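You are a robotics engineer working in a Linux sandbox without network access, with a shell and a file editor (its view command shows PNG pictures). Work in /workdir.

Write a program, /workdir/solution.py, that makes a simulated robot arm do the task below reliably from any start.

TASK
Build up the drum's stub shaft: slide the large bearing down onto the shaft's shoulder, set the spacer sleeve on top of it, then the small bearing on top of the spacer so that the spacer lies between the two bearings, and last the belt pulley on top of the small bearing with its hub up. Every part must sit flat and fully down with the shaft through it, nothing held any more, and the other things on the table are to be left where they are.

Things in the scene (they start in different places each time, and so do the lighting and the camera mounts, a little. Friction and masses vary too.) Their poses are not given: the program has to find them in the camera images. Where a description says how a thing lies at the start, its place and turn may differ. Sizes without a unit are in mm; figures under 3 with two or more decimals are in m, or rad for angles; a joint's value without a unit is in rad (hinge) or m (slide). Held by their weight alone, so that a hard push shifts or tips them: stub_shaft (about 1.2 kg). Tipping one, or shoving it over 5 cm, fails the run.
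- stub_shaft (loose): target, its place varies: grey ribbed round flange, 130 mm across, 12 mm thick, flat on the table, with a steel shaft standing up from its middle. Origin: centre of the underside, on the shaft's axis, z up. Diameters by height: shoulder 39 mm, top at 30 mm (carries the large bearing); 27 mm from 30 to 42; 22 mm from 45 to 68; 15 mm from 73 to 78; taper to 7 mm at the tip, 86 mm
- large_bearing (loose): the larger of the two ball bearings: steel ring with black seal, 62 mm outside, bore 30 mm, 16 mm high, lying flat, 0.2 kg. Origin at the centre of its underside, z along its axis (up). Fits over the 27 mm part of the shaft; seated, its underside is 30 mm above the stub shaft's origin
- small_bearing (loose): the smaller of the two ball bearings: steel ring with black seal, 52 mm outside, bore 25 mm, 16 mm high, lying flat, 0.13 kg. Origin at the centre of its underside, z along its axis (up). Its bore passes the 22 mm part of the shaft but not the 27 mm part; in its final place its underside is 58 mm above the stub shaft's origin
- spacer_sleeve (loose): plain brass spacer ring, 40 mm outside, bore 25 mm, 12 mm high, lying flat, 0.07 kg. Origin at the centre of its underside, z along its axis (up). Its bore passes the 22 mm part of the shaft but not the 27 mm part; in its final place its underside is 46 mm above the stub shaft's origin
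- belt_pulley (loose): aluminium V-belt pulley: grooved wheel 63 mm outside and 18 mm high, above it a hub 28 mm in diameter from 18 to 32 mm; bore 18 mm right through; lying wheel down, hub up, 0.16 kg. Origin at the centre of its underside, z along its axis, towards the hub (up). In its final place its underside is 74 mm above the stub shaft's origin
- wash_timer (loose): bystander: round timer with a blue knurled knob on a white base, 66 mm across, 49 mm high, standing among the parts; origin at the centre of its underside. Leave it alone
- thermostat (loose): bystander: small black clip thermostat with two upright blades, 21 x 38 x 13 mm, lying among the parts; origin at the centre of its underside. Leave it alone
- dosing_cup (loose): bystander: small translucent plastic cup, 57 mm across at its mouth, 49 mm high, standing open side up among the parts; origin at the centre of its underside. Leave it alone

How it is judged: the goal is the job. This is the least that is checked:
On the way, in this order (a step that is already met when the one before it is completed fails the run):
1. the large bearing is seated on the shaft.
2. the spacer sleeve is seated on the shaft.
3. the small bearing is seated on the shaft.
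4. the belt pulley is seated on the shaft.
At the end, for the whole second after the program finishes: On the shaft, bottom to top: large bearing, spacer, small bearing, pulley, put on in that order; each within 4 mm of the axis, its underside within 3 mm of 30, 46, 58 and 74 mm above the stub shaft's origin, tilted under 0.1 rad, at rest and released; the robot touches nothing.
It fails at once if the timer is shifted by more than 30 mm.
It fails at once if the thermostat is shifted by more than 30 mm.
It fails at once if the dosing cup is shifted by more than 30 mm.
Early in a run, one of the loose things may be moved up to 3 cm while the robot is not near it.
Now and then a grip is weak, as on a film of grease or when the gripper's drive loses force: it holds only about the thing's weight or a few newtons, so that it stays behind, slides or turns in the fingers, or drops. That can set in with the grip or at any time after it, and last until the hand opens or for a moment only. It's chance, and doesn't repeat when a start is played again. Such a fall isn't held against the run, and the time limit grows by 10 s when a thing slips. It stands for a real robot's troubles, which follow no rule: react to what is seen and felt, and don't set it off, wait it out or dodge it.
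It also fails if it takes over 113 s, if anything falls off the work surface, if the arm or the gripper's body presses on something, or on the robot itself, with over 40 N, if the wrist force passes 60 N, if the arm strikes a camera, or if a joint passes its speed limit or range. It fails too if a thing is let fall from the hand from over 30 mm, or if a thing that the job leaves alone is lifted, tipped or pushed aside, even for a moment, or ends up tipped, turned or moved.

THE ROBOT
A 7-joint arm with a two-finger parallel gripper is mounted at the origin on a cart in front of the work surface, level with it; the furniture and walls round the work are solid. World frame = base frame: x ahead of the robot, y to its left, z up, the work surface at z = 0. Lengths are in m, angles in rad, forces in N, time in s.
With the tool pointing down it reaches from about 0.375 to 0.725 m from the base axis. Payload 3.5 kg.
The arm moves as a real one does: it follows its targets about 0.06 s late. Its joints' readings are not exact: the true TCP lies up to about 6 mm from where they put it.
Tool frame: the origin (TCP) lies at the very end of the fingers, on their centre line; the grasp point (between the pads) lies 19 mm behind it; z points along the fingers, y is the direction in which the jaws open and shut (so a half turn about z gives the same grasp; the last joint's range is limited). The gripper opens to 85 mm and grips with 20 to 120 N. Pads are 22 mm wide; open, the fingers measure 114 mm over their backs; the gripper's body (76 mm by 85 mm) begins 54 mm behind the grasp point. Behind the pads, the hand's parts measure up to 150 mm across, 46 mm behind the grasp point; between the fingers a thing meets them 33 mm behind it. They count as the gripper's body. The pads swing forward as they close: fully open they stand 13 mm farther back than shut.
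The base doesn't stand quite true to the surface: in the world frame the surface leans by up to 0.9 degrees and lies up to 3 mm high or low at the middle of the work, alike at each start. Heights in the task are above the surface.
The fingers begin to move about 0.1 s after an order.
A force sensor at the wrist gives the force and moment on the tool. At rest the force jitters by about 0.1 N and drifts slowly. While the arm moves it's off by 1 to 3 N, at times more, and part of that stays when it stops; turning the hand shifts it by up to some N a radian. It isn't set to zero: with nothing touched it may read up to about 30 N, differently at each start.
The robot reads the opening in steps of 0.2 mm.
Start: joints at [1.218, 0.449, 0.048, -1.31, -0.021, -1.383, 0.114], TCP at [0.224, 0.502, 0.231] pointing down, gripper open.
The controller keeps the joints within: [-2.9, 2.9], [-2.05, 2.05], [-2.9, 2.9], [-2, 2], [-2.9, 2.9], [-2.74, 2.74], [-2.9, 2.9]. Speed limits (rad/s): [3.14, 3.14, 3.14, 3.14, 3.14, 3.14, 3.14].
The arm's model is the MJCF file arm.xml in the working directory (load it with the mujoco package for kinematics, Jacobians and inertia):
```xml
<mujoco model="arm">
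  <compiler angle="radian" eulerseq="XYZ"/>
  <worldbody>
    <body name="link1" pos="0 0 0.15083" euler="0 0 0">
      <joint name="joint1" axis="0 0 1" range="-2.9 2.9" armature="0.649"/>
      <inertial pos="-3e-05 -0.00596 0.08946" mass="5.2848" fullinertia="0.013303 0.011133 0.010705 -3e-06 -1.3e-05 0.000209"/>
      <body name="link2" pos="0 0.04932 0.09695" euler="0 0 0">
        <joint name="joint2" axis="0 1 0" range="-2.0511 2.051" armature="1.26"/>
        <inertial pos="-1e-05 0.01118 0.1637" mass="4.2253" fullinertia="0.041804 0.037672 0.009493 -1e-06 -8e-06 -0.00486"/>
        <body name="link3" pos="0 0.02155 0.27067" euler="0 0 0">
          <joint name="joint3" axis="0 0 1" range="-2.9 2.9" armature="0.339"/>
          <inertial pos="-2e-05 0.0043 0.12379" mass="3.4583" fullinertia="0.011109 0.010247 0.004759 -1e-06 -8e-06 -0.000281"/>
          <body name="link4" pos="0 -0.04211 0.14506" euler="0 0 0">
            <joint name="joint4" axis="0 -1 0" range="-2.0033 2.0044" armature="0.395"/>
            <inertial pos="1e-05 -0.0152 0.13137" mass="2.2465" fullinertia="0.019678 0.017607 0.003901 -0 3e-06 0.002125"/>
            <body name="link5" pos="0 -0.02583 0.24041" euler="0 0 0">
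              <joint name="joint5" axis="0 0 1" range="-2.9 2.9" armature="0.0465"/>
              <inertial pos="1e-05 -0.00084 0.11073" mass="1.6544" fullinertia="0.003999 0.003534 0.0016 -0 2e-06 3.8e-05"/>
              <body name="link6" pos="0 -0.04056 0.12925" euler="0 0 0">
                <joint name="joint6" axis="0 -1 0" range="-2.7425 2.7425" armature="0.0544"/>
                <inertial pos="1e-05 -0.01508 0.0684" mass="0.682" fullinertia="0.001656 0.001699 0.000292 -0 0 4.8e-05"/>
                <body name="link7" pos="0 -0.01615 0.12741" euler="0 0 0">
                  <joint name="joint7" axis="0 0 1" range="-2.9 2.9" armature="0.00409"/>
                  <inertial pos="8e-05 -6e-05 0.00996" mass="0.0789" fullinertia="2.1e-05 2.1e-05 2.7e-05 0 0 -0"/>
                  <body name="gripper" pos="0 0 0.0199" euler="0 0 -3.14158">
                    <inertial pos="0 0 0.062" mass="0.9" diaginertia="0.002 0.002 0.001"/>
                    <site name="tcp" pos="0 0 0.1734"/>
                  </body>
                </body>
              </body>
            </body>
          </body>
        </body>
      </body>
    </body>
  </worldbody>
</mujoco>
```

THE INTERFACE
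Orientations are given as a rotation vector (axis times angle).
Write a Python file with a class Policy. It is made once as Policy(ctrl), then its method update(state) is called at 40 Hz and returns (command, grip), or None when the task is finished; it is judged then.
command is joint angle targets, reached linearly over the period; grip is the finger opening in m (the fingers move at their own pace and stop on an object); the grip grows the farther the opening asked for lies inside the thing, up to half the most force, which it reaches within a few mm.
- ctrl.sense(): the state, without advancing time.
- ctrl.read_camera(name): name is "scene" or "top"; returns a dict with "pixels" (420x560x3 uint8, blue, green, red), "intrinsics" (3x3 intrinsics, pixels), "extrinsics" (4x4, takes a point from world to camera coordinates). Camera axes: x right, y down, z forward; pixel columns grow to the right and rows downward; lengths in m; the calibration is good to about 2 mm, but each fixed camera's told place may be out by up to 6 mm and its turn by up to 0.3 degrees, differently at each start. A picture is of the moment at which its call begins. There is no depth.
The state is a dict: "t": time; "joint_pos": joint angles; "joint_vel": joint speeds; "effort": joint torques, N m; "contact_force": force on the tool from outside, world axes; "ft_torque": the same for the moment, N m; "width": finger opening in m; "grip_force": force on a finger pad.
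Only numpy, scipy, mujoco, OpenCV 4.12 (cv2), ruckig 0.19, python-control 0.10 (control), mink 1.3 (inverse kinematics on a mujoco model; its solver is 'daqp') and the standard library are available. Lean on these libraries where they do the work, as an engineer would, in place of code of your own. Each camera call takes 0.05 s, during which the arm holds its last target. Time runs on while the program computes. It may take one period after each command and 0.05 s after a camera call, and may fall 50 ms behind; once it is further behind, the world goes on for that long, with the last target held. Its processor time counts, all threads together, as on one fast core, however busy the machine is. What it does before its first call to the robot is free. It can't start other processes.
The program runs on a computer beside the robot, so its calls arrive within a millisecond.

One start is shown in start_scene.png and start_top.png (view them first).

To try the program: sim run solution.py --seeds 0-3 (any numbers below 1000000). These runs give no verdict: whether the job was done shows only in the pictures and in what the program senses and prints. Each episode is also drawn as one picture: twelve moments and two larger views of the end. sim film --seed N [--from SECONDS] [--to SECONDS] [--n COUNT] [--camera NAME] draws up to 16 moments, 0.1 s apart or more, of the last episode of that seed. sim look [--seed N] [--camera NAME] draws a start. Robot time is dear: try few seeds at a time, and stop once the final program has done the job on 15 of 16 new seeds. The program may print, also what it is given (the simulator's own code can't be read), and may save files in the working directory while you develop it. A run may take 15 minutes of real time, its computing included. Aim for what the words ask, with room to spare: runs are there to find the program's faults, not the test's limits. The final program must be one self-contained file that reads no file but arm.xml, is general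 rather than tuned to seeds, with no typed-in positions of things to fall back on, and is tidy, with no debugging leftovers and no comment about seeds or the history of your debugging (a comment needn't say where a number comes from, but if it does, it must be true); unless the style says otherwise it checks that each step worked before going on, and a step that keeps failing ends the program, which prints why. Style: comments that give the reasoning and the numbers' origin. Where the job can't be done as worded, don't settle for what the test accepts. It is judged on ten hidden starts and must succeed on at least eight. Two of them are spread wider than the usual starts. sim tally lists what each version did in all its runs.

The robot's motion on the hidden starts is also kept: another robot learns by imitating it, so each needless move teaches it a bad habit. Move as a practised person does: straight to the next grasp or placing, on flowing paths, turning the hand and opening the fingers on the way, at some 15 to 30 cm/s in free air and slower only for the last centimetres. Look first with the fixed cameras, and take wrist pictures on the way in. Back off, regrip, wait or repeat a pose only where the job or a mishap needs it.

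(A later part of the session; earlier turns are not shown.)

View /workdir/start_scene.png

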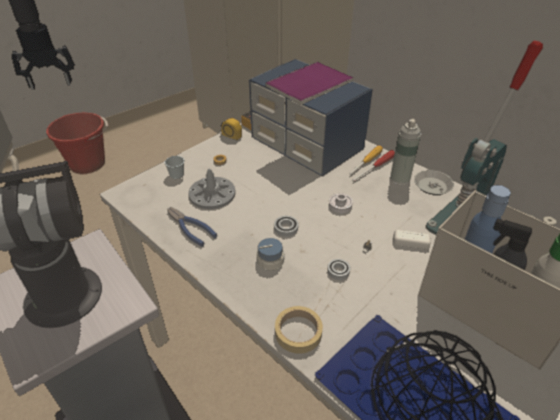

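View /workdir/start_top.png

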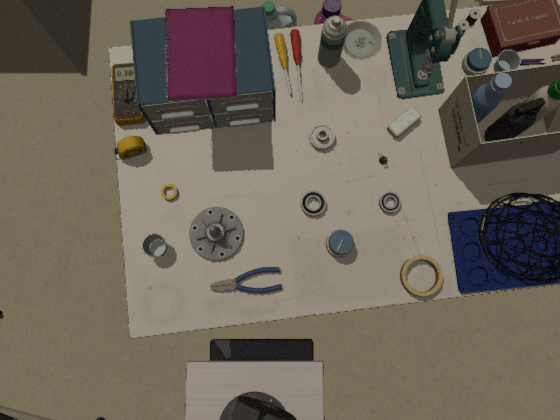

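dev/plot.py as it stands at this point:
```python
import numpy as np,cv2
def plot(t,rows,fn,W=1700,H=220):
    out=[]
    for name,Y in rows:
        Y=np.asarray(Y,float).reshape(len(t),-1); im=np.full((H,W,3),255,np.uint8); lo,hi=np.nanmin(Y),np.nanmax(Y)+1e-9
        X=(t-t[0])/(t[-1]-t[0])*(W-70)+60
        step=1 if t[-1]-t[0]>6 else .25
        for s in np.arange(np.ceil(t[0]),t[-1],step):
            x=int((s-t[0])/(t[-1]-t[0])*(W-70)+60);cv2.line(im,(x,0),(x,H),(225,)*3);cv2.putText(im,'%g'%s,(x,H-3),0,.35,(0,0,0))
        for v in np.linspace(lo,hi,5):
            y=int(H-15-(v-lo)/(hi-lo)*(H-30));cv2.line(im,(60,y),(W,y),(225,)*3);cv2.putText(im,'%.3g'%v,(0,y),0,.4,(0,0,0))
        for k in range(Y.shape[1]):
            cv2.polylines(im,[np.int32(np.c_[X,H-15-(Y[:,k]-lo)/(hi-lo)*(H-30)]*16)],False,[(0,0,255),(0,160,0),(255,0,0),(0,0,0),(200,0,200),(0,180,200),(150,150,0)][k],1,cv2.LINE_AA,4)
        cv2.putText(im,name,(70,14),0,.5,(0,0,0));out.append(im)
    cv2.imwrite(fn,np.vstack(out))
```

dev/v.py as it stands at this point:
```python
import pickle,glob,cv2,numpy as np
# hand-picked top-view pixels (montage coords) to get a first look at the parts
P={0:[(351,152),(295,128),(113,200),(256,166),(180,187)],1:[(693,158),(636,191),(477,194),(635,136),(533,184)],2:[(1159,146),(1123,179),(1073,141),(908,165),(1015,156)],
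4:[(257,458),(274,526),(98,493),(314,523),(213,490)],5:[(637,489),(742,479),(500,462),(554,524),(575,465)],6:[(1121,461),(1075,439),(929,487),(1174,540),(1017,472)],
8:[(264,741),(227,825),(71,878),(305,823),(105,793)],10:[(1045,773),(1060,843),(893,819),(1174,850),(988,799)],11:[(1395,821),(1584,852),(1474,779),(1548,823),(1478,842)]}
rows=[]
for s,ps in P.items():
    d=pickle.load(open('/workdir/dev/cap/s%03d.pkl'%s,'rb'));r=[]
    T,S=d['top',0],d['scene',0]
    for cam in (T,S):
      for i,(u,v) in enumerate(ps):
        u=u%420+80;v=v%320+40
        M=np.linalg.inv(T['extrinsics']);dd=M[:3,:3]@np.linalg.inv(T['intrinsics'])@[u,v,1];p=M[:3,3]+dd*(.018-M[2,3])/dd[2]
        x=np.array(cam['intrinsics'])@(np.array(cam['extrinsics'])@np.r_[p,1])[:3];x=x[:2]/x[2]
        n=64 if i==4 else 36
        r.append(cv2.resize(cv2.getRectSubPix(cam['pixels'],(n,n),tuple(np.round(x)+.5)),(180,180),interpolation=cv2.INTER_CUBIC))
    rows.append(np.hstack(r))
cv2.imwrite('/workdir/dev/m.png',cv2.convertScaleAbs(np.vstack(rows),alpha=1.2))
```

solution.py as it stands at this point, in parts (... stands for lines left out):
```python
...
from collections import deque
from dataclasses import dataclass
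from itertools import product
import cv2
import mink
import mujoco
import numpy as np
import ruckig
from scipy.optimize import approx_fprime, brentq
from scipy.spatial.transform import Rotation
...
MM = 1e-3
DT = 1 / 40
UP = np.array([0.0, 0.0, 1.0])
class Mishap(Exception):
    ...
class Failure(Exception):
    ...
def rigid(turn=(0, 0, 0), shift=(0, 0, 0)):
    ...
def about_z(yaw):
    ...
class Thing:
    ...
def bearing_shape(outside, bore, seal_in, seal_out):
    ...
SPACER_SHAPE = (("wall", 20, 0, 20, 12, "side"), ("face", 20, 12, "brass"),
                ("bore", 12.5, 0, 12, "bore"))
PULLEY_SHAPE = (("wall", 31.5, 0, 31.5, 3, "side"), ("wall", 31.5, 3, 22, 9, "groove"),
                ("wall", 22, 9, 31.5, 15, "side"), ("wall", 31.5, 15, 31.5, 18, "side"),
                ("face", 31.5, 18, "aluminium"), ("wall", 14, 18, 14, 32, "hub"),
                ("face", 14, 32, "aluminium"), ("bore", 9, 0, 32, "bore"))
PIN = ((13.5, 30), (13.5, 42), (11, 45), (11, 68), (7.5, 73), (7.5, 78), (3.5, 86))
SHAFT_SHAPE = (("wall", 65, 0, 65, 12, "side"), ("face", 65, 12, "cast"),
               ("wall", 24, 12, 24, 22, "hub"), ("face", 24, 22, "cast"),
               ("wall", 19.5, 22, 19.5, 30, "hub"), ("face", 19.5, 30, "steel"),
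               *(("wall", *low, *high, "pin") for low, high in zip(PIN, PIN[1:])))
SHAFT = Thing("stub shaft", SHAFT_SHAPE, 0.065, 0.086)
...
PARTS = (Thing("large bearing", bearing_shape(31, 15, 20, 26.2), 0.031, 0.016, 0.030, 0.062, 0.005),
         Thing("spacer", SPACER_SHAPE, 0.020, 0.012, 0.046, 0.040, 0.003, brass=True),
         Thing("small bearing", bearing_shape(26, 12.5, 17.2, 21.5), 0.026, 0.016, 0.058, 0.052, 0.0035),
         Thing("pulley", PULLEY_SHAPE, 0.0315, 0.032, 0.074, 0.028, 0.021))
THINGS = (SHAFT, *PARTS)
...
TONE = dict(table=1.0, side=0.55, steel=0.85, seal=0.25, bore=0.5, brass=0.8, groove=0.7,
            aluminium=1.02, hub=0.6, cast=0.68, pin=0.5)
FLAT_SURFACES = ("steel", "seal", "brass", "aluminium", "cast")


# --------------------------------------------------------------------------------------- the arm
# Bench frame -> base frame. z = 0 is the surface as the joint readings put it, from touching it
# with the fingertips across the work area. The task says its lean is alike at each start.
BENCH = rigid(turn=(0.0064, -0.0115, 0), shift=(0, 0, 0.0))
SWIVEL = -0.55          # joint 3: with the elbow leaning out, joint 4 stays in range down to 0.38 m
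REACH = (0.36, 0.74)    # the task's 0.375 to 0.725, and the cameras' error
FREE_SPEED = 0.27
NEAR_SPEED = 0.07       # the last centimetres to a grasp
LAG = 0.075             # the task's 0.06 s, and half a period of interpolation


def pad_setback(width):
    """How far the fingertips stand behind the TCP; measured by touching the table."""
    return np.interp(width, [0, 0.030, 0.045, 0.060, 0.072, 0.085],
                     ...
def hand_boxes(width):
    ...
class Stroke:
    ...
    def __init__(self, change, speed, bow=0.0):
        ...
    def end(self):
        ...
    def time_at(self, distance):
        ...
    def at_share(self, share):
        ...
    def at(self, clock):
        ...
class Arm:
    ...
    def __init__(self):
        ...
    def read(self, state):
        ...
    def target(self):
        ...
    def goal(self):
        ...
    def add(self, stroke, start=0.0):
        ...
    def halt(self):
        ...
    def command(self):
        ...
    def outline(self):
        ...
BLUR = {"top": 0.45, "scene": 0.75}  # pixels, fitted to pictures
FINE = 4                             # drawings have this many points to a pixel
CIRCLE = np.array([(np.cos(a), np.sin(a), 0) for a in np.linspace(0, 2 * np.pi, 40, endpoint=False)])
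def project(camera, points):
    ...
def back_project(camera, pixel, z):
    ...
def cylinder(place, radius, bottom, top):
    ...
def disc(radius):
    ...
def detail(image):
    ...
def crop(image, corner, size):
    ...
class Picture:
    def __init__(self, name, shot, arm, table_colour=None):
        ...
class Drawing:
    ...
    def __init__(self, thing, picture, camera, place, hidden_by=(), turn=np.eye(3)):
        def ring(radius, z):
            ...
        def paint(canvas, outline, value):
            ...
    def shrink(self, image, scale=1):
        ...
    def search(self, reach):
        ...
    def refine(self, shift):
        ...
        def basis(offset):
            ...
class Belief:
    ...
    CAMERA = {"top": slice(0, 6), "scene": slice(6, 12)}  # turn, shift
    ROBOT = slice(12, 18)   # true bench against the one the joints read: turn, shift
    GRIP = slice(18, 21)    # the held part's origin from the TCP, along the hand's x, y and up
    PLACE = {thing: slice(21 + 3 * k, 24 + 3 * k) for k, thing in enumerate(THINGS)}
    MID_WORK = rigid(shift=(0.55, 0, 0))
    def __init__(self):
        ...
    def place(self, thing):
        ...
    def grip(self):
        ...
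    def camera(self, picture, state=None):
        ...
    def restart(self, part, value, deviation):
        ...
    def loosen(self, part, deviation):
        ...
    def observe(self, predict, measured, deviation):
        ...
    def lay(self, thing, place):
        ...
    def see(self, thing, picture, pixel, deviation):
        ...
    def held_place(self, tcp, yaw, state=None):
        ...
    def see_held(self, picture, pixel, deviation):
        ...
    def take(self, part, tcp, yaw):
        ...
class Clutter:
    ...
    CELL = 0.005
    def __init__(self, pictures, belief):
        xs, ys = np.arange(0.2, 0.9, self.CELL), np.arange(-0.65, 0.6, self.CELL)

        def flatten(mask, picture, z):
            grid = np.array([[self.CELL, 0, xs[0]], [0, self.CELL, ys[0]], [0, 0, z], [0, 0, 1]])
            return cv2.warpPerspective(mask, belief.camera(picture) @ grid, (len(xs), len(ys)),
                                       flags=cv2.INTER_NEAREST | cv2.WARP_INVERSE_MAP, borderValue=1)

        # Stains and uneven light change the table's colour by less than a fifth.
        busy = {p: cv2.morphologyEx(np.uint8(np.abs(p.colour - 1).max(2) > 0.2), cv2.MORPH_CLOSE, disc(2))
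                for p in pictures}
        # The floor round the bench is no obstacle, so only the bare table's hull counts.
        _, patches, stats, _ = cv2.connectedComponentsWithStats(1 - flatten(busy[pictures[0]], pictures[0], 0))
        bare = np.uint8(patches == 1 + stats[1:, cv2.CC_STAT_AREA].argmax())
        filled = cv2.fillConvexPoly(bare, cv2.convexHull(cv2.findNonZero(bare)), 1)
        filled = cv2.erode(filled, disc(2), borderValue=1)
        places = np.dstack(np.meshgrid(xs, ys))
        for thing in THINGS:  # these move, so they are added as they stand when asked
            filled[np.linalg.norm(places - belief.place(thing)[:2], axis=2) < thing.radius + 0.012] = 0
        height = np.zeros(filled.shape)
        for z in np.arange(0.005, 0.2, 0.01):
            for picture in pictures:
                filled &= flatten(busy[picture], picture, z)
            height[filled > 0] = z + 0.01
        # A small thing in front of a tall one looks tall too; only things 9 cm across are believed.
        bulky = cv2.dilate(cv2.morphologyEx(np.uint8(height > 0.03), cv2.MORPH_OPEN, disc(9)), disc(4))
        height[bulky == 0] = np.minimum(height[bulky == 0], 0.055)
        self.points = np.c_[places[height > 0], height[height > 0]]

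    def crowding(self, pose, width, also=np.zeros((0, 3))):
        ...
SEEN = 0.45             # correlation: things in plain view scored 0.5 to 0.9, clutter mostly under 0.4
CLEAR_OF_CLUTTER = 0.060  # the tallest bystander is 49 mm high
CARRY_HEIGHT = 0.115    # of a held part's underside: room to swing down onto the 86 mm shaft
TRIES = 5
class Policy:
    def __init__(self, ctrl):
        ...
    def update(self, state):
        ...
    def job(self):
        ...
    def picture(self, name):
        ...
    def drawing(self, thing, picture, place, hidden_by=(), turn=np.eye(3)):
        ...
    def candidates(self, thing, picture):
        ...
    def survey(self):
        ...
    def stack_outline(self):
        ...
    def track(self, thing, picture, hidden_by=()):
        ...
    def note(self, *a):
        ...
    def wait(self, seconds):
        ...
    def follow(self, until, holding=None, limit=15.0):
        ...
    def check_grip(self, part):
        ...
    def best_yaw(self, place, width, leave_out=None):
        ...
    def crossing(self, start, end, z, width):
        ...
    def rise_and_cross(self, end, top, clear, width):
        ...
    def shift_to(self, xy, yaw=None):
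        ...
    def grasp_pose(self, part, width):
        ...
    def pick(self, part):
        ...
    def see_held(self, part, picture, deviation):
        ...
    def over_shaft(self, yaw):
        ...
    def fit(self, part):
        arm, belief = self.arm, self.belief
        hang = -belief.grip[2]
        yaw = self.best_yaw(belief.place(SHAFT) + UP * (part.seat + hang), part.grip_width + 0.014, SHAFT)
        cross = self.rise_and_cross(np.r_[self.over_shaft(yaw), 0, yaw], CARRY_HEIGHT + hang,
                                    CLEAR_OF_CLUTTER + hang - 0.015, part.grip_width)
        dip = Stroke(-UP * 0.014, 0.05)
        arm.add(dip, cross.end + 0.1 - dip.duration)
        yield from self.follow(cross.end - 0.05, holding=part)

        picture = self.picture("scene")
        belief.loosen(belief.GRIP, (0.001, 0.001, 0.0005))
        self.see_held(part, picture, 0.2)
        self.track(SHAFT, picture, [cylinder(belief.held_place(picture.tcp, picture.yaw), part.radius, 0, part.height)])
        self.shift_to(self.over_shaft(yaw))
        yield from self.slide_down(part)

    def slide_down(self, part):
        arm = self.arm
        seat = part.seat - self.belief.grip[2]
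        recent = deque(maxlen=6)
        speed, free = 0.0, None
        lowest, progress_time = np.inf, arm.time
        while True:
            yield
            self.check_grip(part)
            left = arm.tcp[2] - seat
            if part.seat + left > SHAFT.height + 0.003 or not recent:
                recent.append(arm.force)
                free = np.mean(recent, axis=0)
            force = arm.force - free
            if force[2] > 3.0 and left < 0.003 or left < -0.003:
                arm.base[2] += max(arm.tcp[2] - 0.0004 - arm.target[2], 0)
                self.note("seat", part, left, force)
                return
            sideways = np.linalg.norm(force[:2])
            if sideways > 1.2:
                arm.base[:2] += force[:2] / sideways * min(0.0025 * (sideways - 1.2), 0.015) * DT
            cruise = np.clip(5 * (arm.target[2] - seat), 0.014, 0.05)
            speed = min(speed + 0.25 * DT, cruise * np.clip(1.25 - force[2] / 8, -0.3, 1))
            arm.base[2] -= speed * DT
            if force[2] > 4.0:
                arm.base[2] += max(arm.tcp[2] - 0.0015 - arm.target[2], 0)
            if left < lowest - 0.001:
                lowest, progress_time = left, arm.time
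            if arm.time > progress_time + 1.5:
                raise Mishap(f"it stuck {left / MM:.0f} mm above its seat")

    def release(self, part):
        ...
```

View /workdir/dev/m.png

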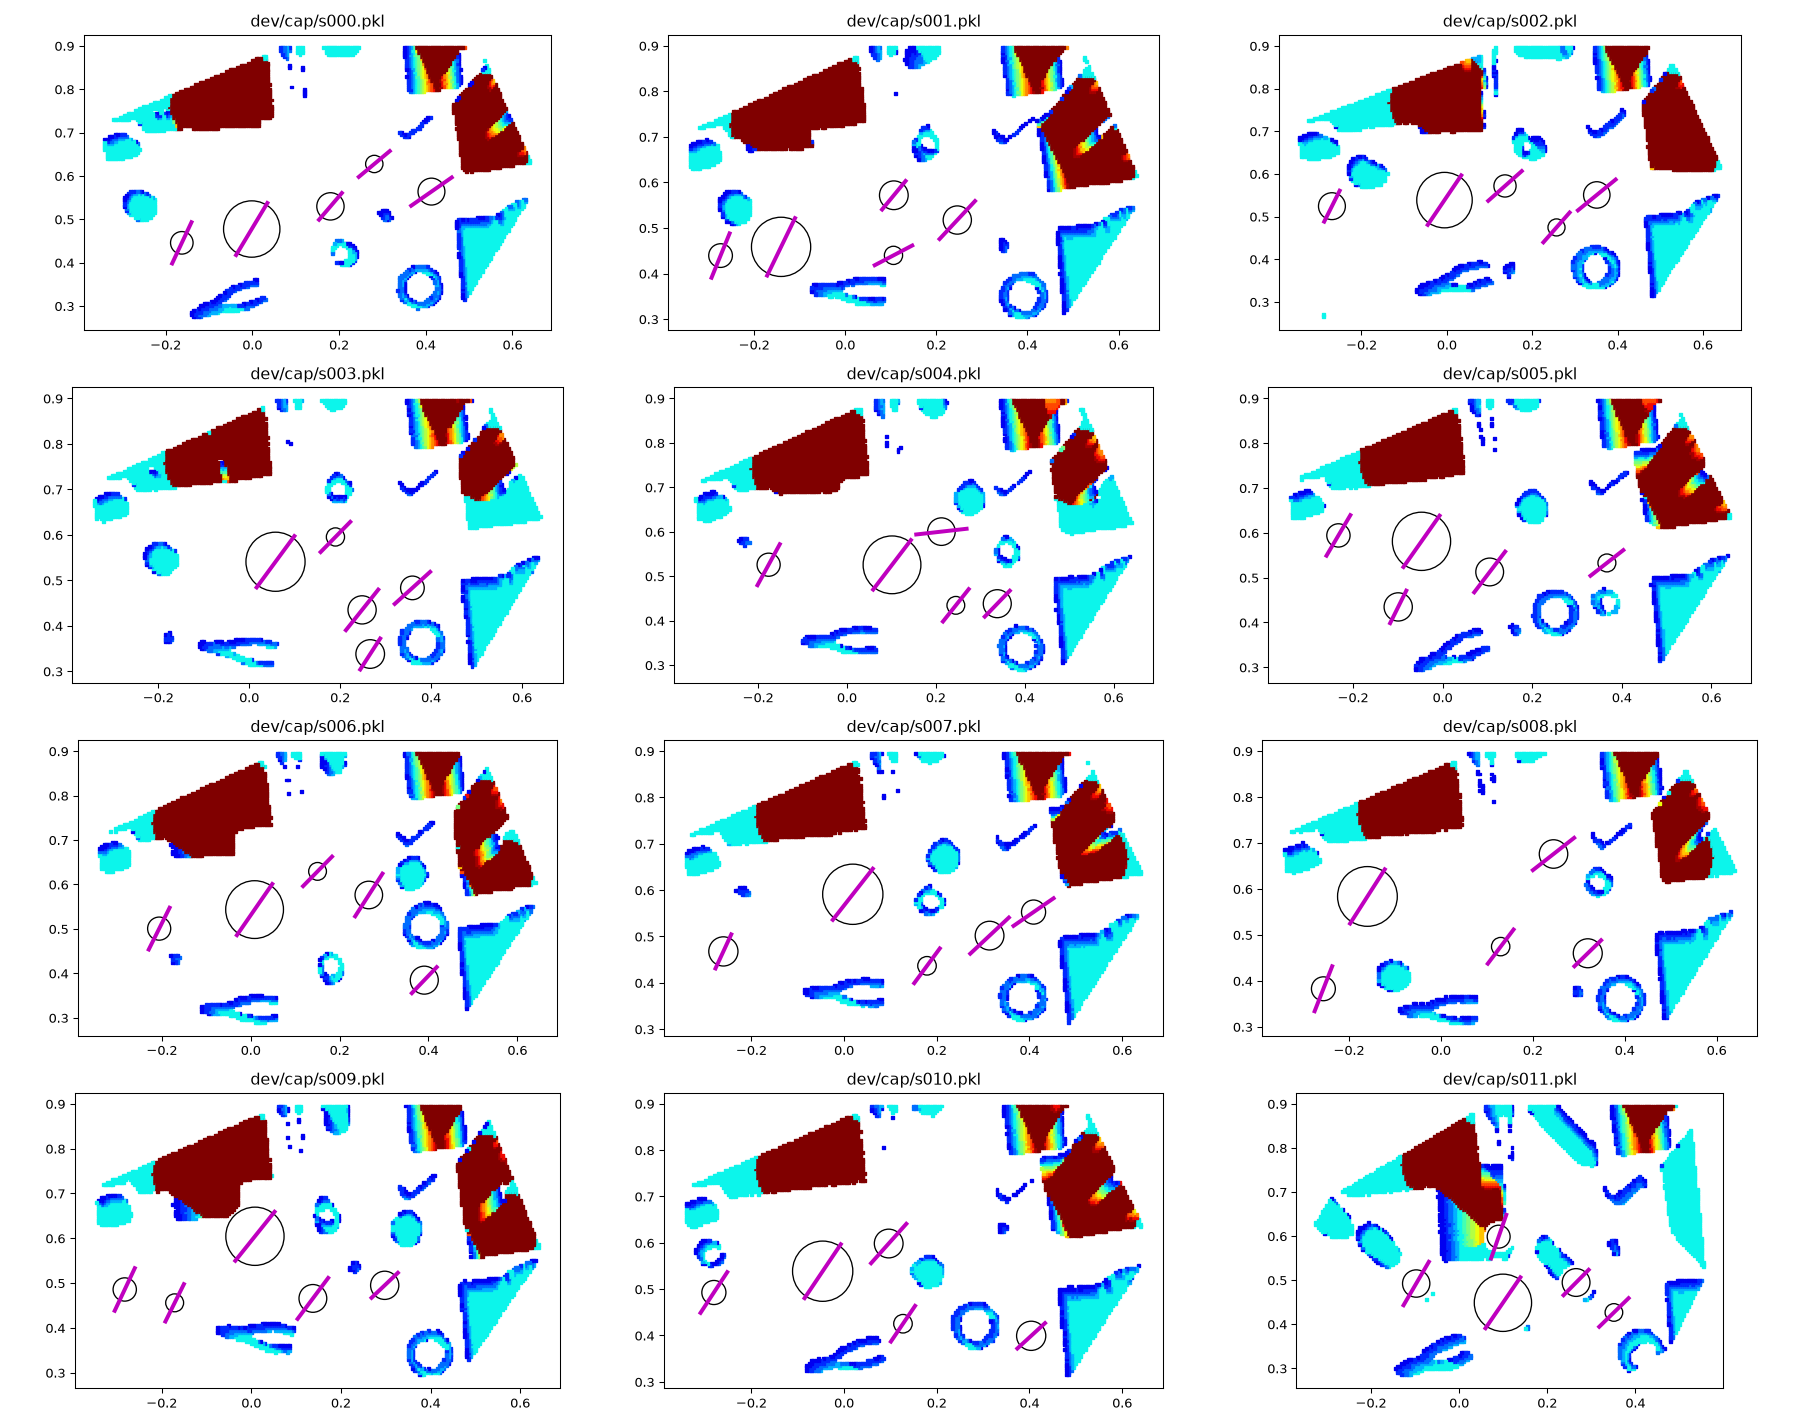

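```bash
cd /workdir; python - <<'E'
s=open('solution.py').read()
a=s.index("        # The floor round the bench");b=s.index("        filled = cv2.erode")
s=s[:a]+'''        # The floor beside the bench is no obstacle, so only the bare table's hull counts, drawn out
        # 30 cm to the back and right, where the bench runs on under the clutter.
        _, patches, stats, _ = cv2.connectedComponentsWithStats(1 - flatten(busy[pictures[0]], pictures[0], 0))
        bare = np.uint8(patches == 1 + stats[1:, cv2.CC_STAT_AREA].argmax())
        rim = cv2.convexHull(cv2.findNonZero(bare))
        rim = np.vstack([rim + np.int32(step) for step in product((0, 60), (0, -60))])
        filled = cv2.fillConvexPoly(bare, cv2.convexHull(rim), 1)
'''+s[b:]
open('solution.py','w').write(s)
E
sed -i 's/(.64,-.35)/(.62,-.345)/' dev/probe2.txt; cat solution.py dev/probe2.txt > dev/p2.py; sim run dev/p2.py --seeds 0
cat > dev/v.py <<'E'
import pickle,numpy as np
from plot import plot
L=pickle.load(open('/workdir/dev/log/p2.pkl','rb'))
t,c,m,f=[np.array(x) for x in zip(*L)]
cl=np.array([np.interp(t-.075,t,c[:,k]) for k in range(3)]).T
plot(t,[('pos',m),('err',np.clip(1e3*(m-cl),-4,4)),('v',np.linalg.norm(np.gradient(m,t,axis=0),axis=1)),('F',f-f[0])],'/workdir/dev/m.png')
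E
python dev/v.py
```

View /workdir/dev/m.png

```text
seed 0: ran (32.1 s)
  peaks (forces smoothed over 0.04 s; joint_speed as a share of its limit): {'wrist_N': 21.84, 'joint_speed': 0.48}
  printed:
    0.36 0.22 [ 3.5997e+02  2.2000e+02 -1.3000e-01] [0.3599 0.22   0.0054] [-0.9 -0.1  9.7] [ 1.08  0.67 -0.55 -1.86  0.5  -0.74 -0.75]
    0.4 0.28 [4.0001e+02 2.7998e+02 1.3000e-01] [0.4    0.28   0.0065] [-0.8 -0.2 12.4] [ 1.09  0.78 -0.55 -1.65  0.51 -0.85 -0.68]
    0.63 0.15 [6.2987e+02 1.5061e+02 1.9000e-01] [0.6298 0.1506 0.0084] [-0.6  1.4  6.1] [ 0.56  1.06 -0.55 -1.06  0.53 -1.14 -0.97]
    0.7 -0.12 [ 7.0003e+02 -1.2005e+02  6.0000e-02] [ 0.7    -0.1201  0.0073] [-0.5  0.5  5.4] [ 0.07  1.21 -0.55 -0.74  0.54 -1.29 -1.31]
    0.62 -0.02 [ 6.2005e+02 -1.9840e+01  6.0000e-02] [ 0.62   -0.0199  0.0071] [-1.2  0.6  5.1] [ 0.32  1.01 -0.55 -1.17  0.53 -1.08 -1.26]
    0.385 -0.07 [384.98 -70.1   -0.58] [ 0.385  -0.0701  0.0034] [-1.7  1.1 21.3] [ 0.37  0.62 -0.55 -1.95  0.51 -0.7  -1.49]
    0.46 -0.31 [ 4.6000e+02 -3.0998e+02  1.5000e-01] [ 0.46   -0.31    0.0035] [-0.2  0.5  9.3] [-0.19  0.9  -0.55 -1.41  0.54 -0.97 -1.87]
    0.46 -0.42 [ 4.6003e+02 -4.1992e+02  4.2000e-01] [ 0.46   -0.4199  0.003 ] [-0.2  0.2  6.7] [-0.4   1.03 -0.55 -1.15  0.54 -1.1  -1.97]
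    0.62 -0.345 [ 6.1999e+02 -3.4504e+02  2.0000e-01] [ 0.62   -0.3451  0.0051] [-0.2  0.4  6. ] [-0.27  1.21 -0.55 -0.74  0.55 -1.29 -1.65]
seed 0 drawn, picture: /workdir/pics/film_17_0.png
1 run
```

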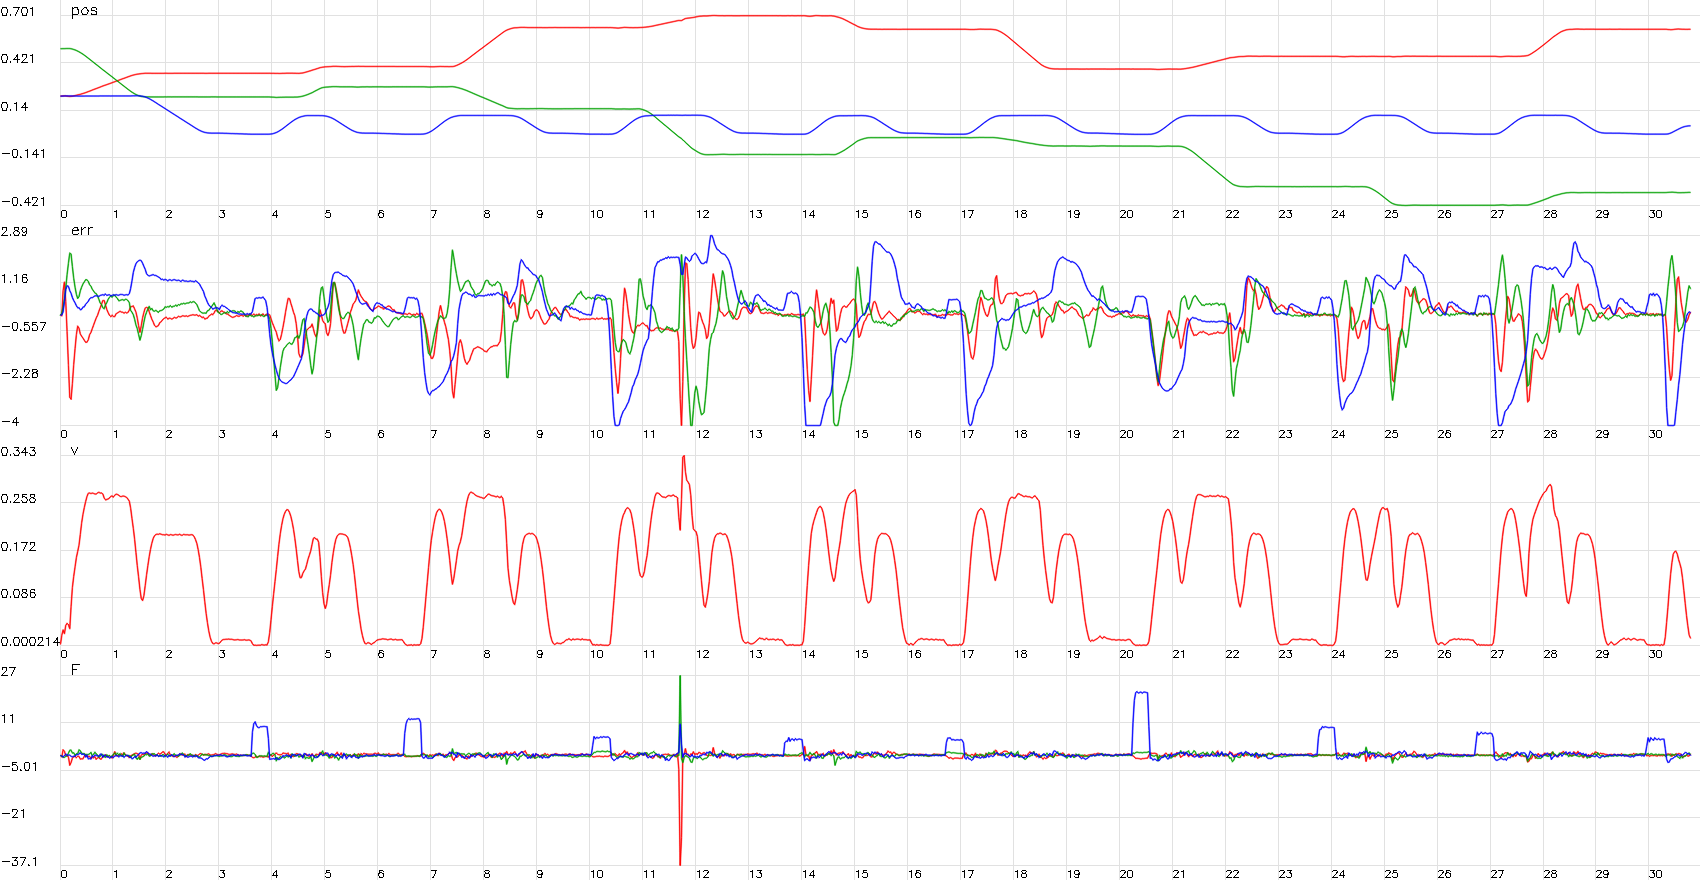

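```bash
cd /workdir; sed -i 's/shift=(0, 0, 0.0))/shift=(0, 0, 0.0004))/; s/NEAR_SPEED = 0.07 /NEAR_SPEED = 0.06 /; s/0.014, 0.05)$/0.012, 0.045)/' solution.py
cat > dev/wrap.txt <<'E'

import pickle, zlib, traceback
np.set_printoptions(precision=2,suppress=True,linewidth=170)
_D=Drawing
class Drawing(_D):
    def search(s,reach):
        r=super().search(reach)
        if reach<30 and ME[0].arm.time>.3: ME[0].views.append((ME[0].arm.time,s.thing.name,r[0],crop(s.picture.colour,s.corner-12,s.size+24),s.mask,r[1]))
        return r
ME=[]
class Policy(Policy):
    def __init__(s,c):
        super().__init__(c); s.log=[]; s.pics=[]; s.views=[]; ME.append(s)
        rc=c.read_camera
        class C:
            sense=staticmethod(c.sense)
            def read_camera(_,n):
                st=c.sense(); r=rc(n); s.pics.append((n,st,r,s.belief.mean.copy())); return r
        s.ctrl=C()
    def note(s,what,thing,*a):
        print('  %.2f'%s.arm.time,what,thing.name,*[x.name if isinstance(x,Picture) else ('%.3g'%x if isinstance(x,float) else x) for x in a],'grip',s.belief.grip*1e3)
    def update(s,st):
        try: r=super().update(st)
        except Exception: traceback.print_exc(); r=None
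        a=s.arm; s.log.append((st['t'],a.target,a.tcp,a.force,np.array(st['ft_torque']),a.width,a.grip_force,np.array(st['joint_pos'])))
        if r is None:
            for n in('top','scene'): s.ctrl.read_camera(n)
            i='%08x'%zlib.crc32(np.array(s.pics[0][2]['extrinsics']).tobytes())
            pickle.dump((s.log,s.pics,s.views),open('/workdir/dev/log/%s.pkl'%i,'wb')); print('ID',i,'robot',s.belief.mean[12:18]*1e3,'shaft',s.belief.place(SHAFT))
        return r
E
cat > dev/go.sh <<'E'
cd /workdir; cat solution.py dev/wrap.txt $2 > dev/dbg.py; sim run dev/dbg.py --seeds $1 > dev/o.txt; cat dev/o.txt >> dev/all.txt
python - <<'P'
import re,os
t=open('/workdir/dev/o.txt').read()
for blk in re.split(r'(?m)^(?=seed \d+:)',t):
    m=re.match(r'seed (\d+):',blk);i=re.search(r'ID (\w+)',blk)
    if m and i: os.rename(f'/workdir/dev/log/{i[1]}.pkl',f'/workdir/dev/log/r{m[1]}.pkl')
P
cat dev/o.txt
E
cat > dev/show.py <<'E'
import pickle,sys,numpy as np,cv2
from plot import plot
L,pics,views=pickle.load(open('/workdir/dev/log/r%s.pkl'%sys.argv[1],'rb'))
t0,t1=(float(sys.argv[2]),float(sys.argv[3])) if len(sys.argv)>2 else (0,999)
f0=L[0][3]
t,c,m,f,tq,w,g,q=[np.array(x) for x in zip(*[l for l in L if t0<=l[0]<=t1])]
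cl=np.array([np.interp(t-.075,t,c[:,k]) for k in range(3)]).T
plot(t,[('xy',m[:,:2]),('z,w',np.c_[m[:,2],w]),('err',np.clip(1e3*(m-cl),-4,4)),('v',np.linalg.norm(np.gradient(m,t,axis=0),axis=1)),('F',f-f0),('grip',g)],'/workdir/dev/m.png',H=170)
o=[]
for tt,n,sc,im,mask,sh in views:
    if not t0<=tt<=t1: continue
    k=200/max(im.shape);im=cv2.resize(np.uint8(np.clip(im*210,0,255)),None,fx=k,fy=k,interpolation=cv2.INTER_CUBIC)
    mk=cv2.resize(np.uint8(np.roll(np.pad(mask,12),sh[::-1],(0,1))),im.shape[1::-1],interpolation=cv2.INTER_NEAREST)
    cv2.drawContours(im,cv2.findContours(mk,cv2.RETR_LIST,cv2.CHAIN_APPROX_NONE)[0],-1,(0,255,0))
    b=np.zeros((200,200,3),np.uint8);b[:im.shape[0],:im.shape[1]]=im[:200,:200];cv2.putText(b,'%.1f %s %.2f'%(tt,n[:6],sc),(2,195),0,.5,(0,0,255));o.append(b)
o=o[:64];o+=[o[0]*0]*(-len(o)%8)
cv2.imwrite('/workdir/dev/z1.png',np.vstack([np.hstack(o[i:i+8]) for i in range(0,len(o),8)]))
E
bash dev/go.sh 0; python dev/show.py 0
```

View /workdir/dev/m.png

View /workdir/dev/z1.png

```text
seed 0: ran (7.26 s, 0.43 s of it while the program computed)
  peaks (forces smoothed over 0.04 s; joint_speed as a share of its limit): {'wrist_N': 10.4, 'joint_speed': 0.28}
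  printed:
      4.51 track large bearing scene 0.704 [0 0] 1 grip [0. 0. 0.]
      5.63 held large bearing scene 0.68 [-0.54 -0.13] 0.568 grip [-0.05  0.   -0.12]
      5.63 track stub shaft scene 0.739 [ 0 -4] 1 grip [ 0.08  0.01 -0.12]
    5.9 s, large bearing: the hand met something
    Stopped: todo
    ID 2604a5b5 robot [ 1.82  0.54 -0.06 -0.42  0.42 -0.65] shaft [0.49 0.02 0.  ]
seed 0 drawn, picture: /workdir/pics/film_18_0.png
1 run
```

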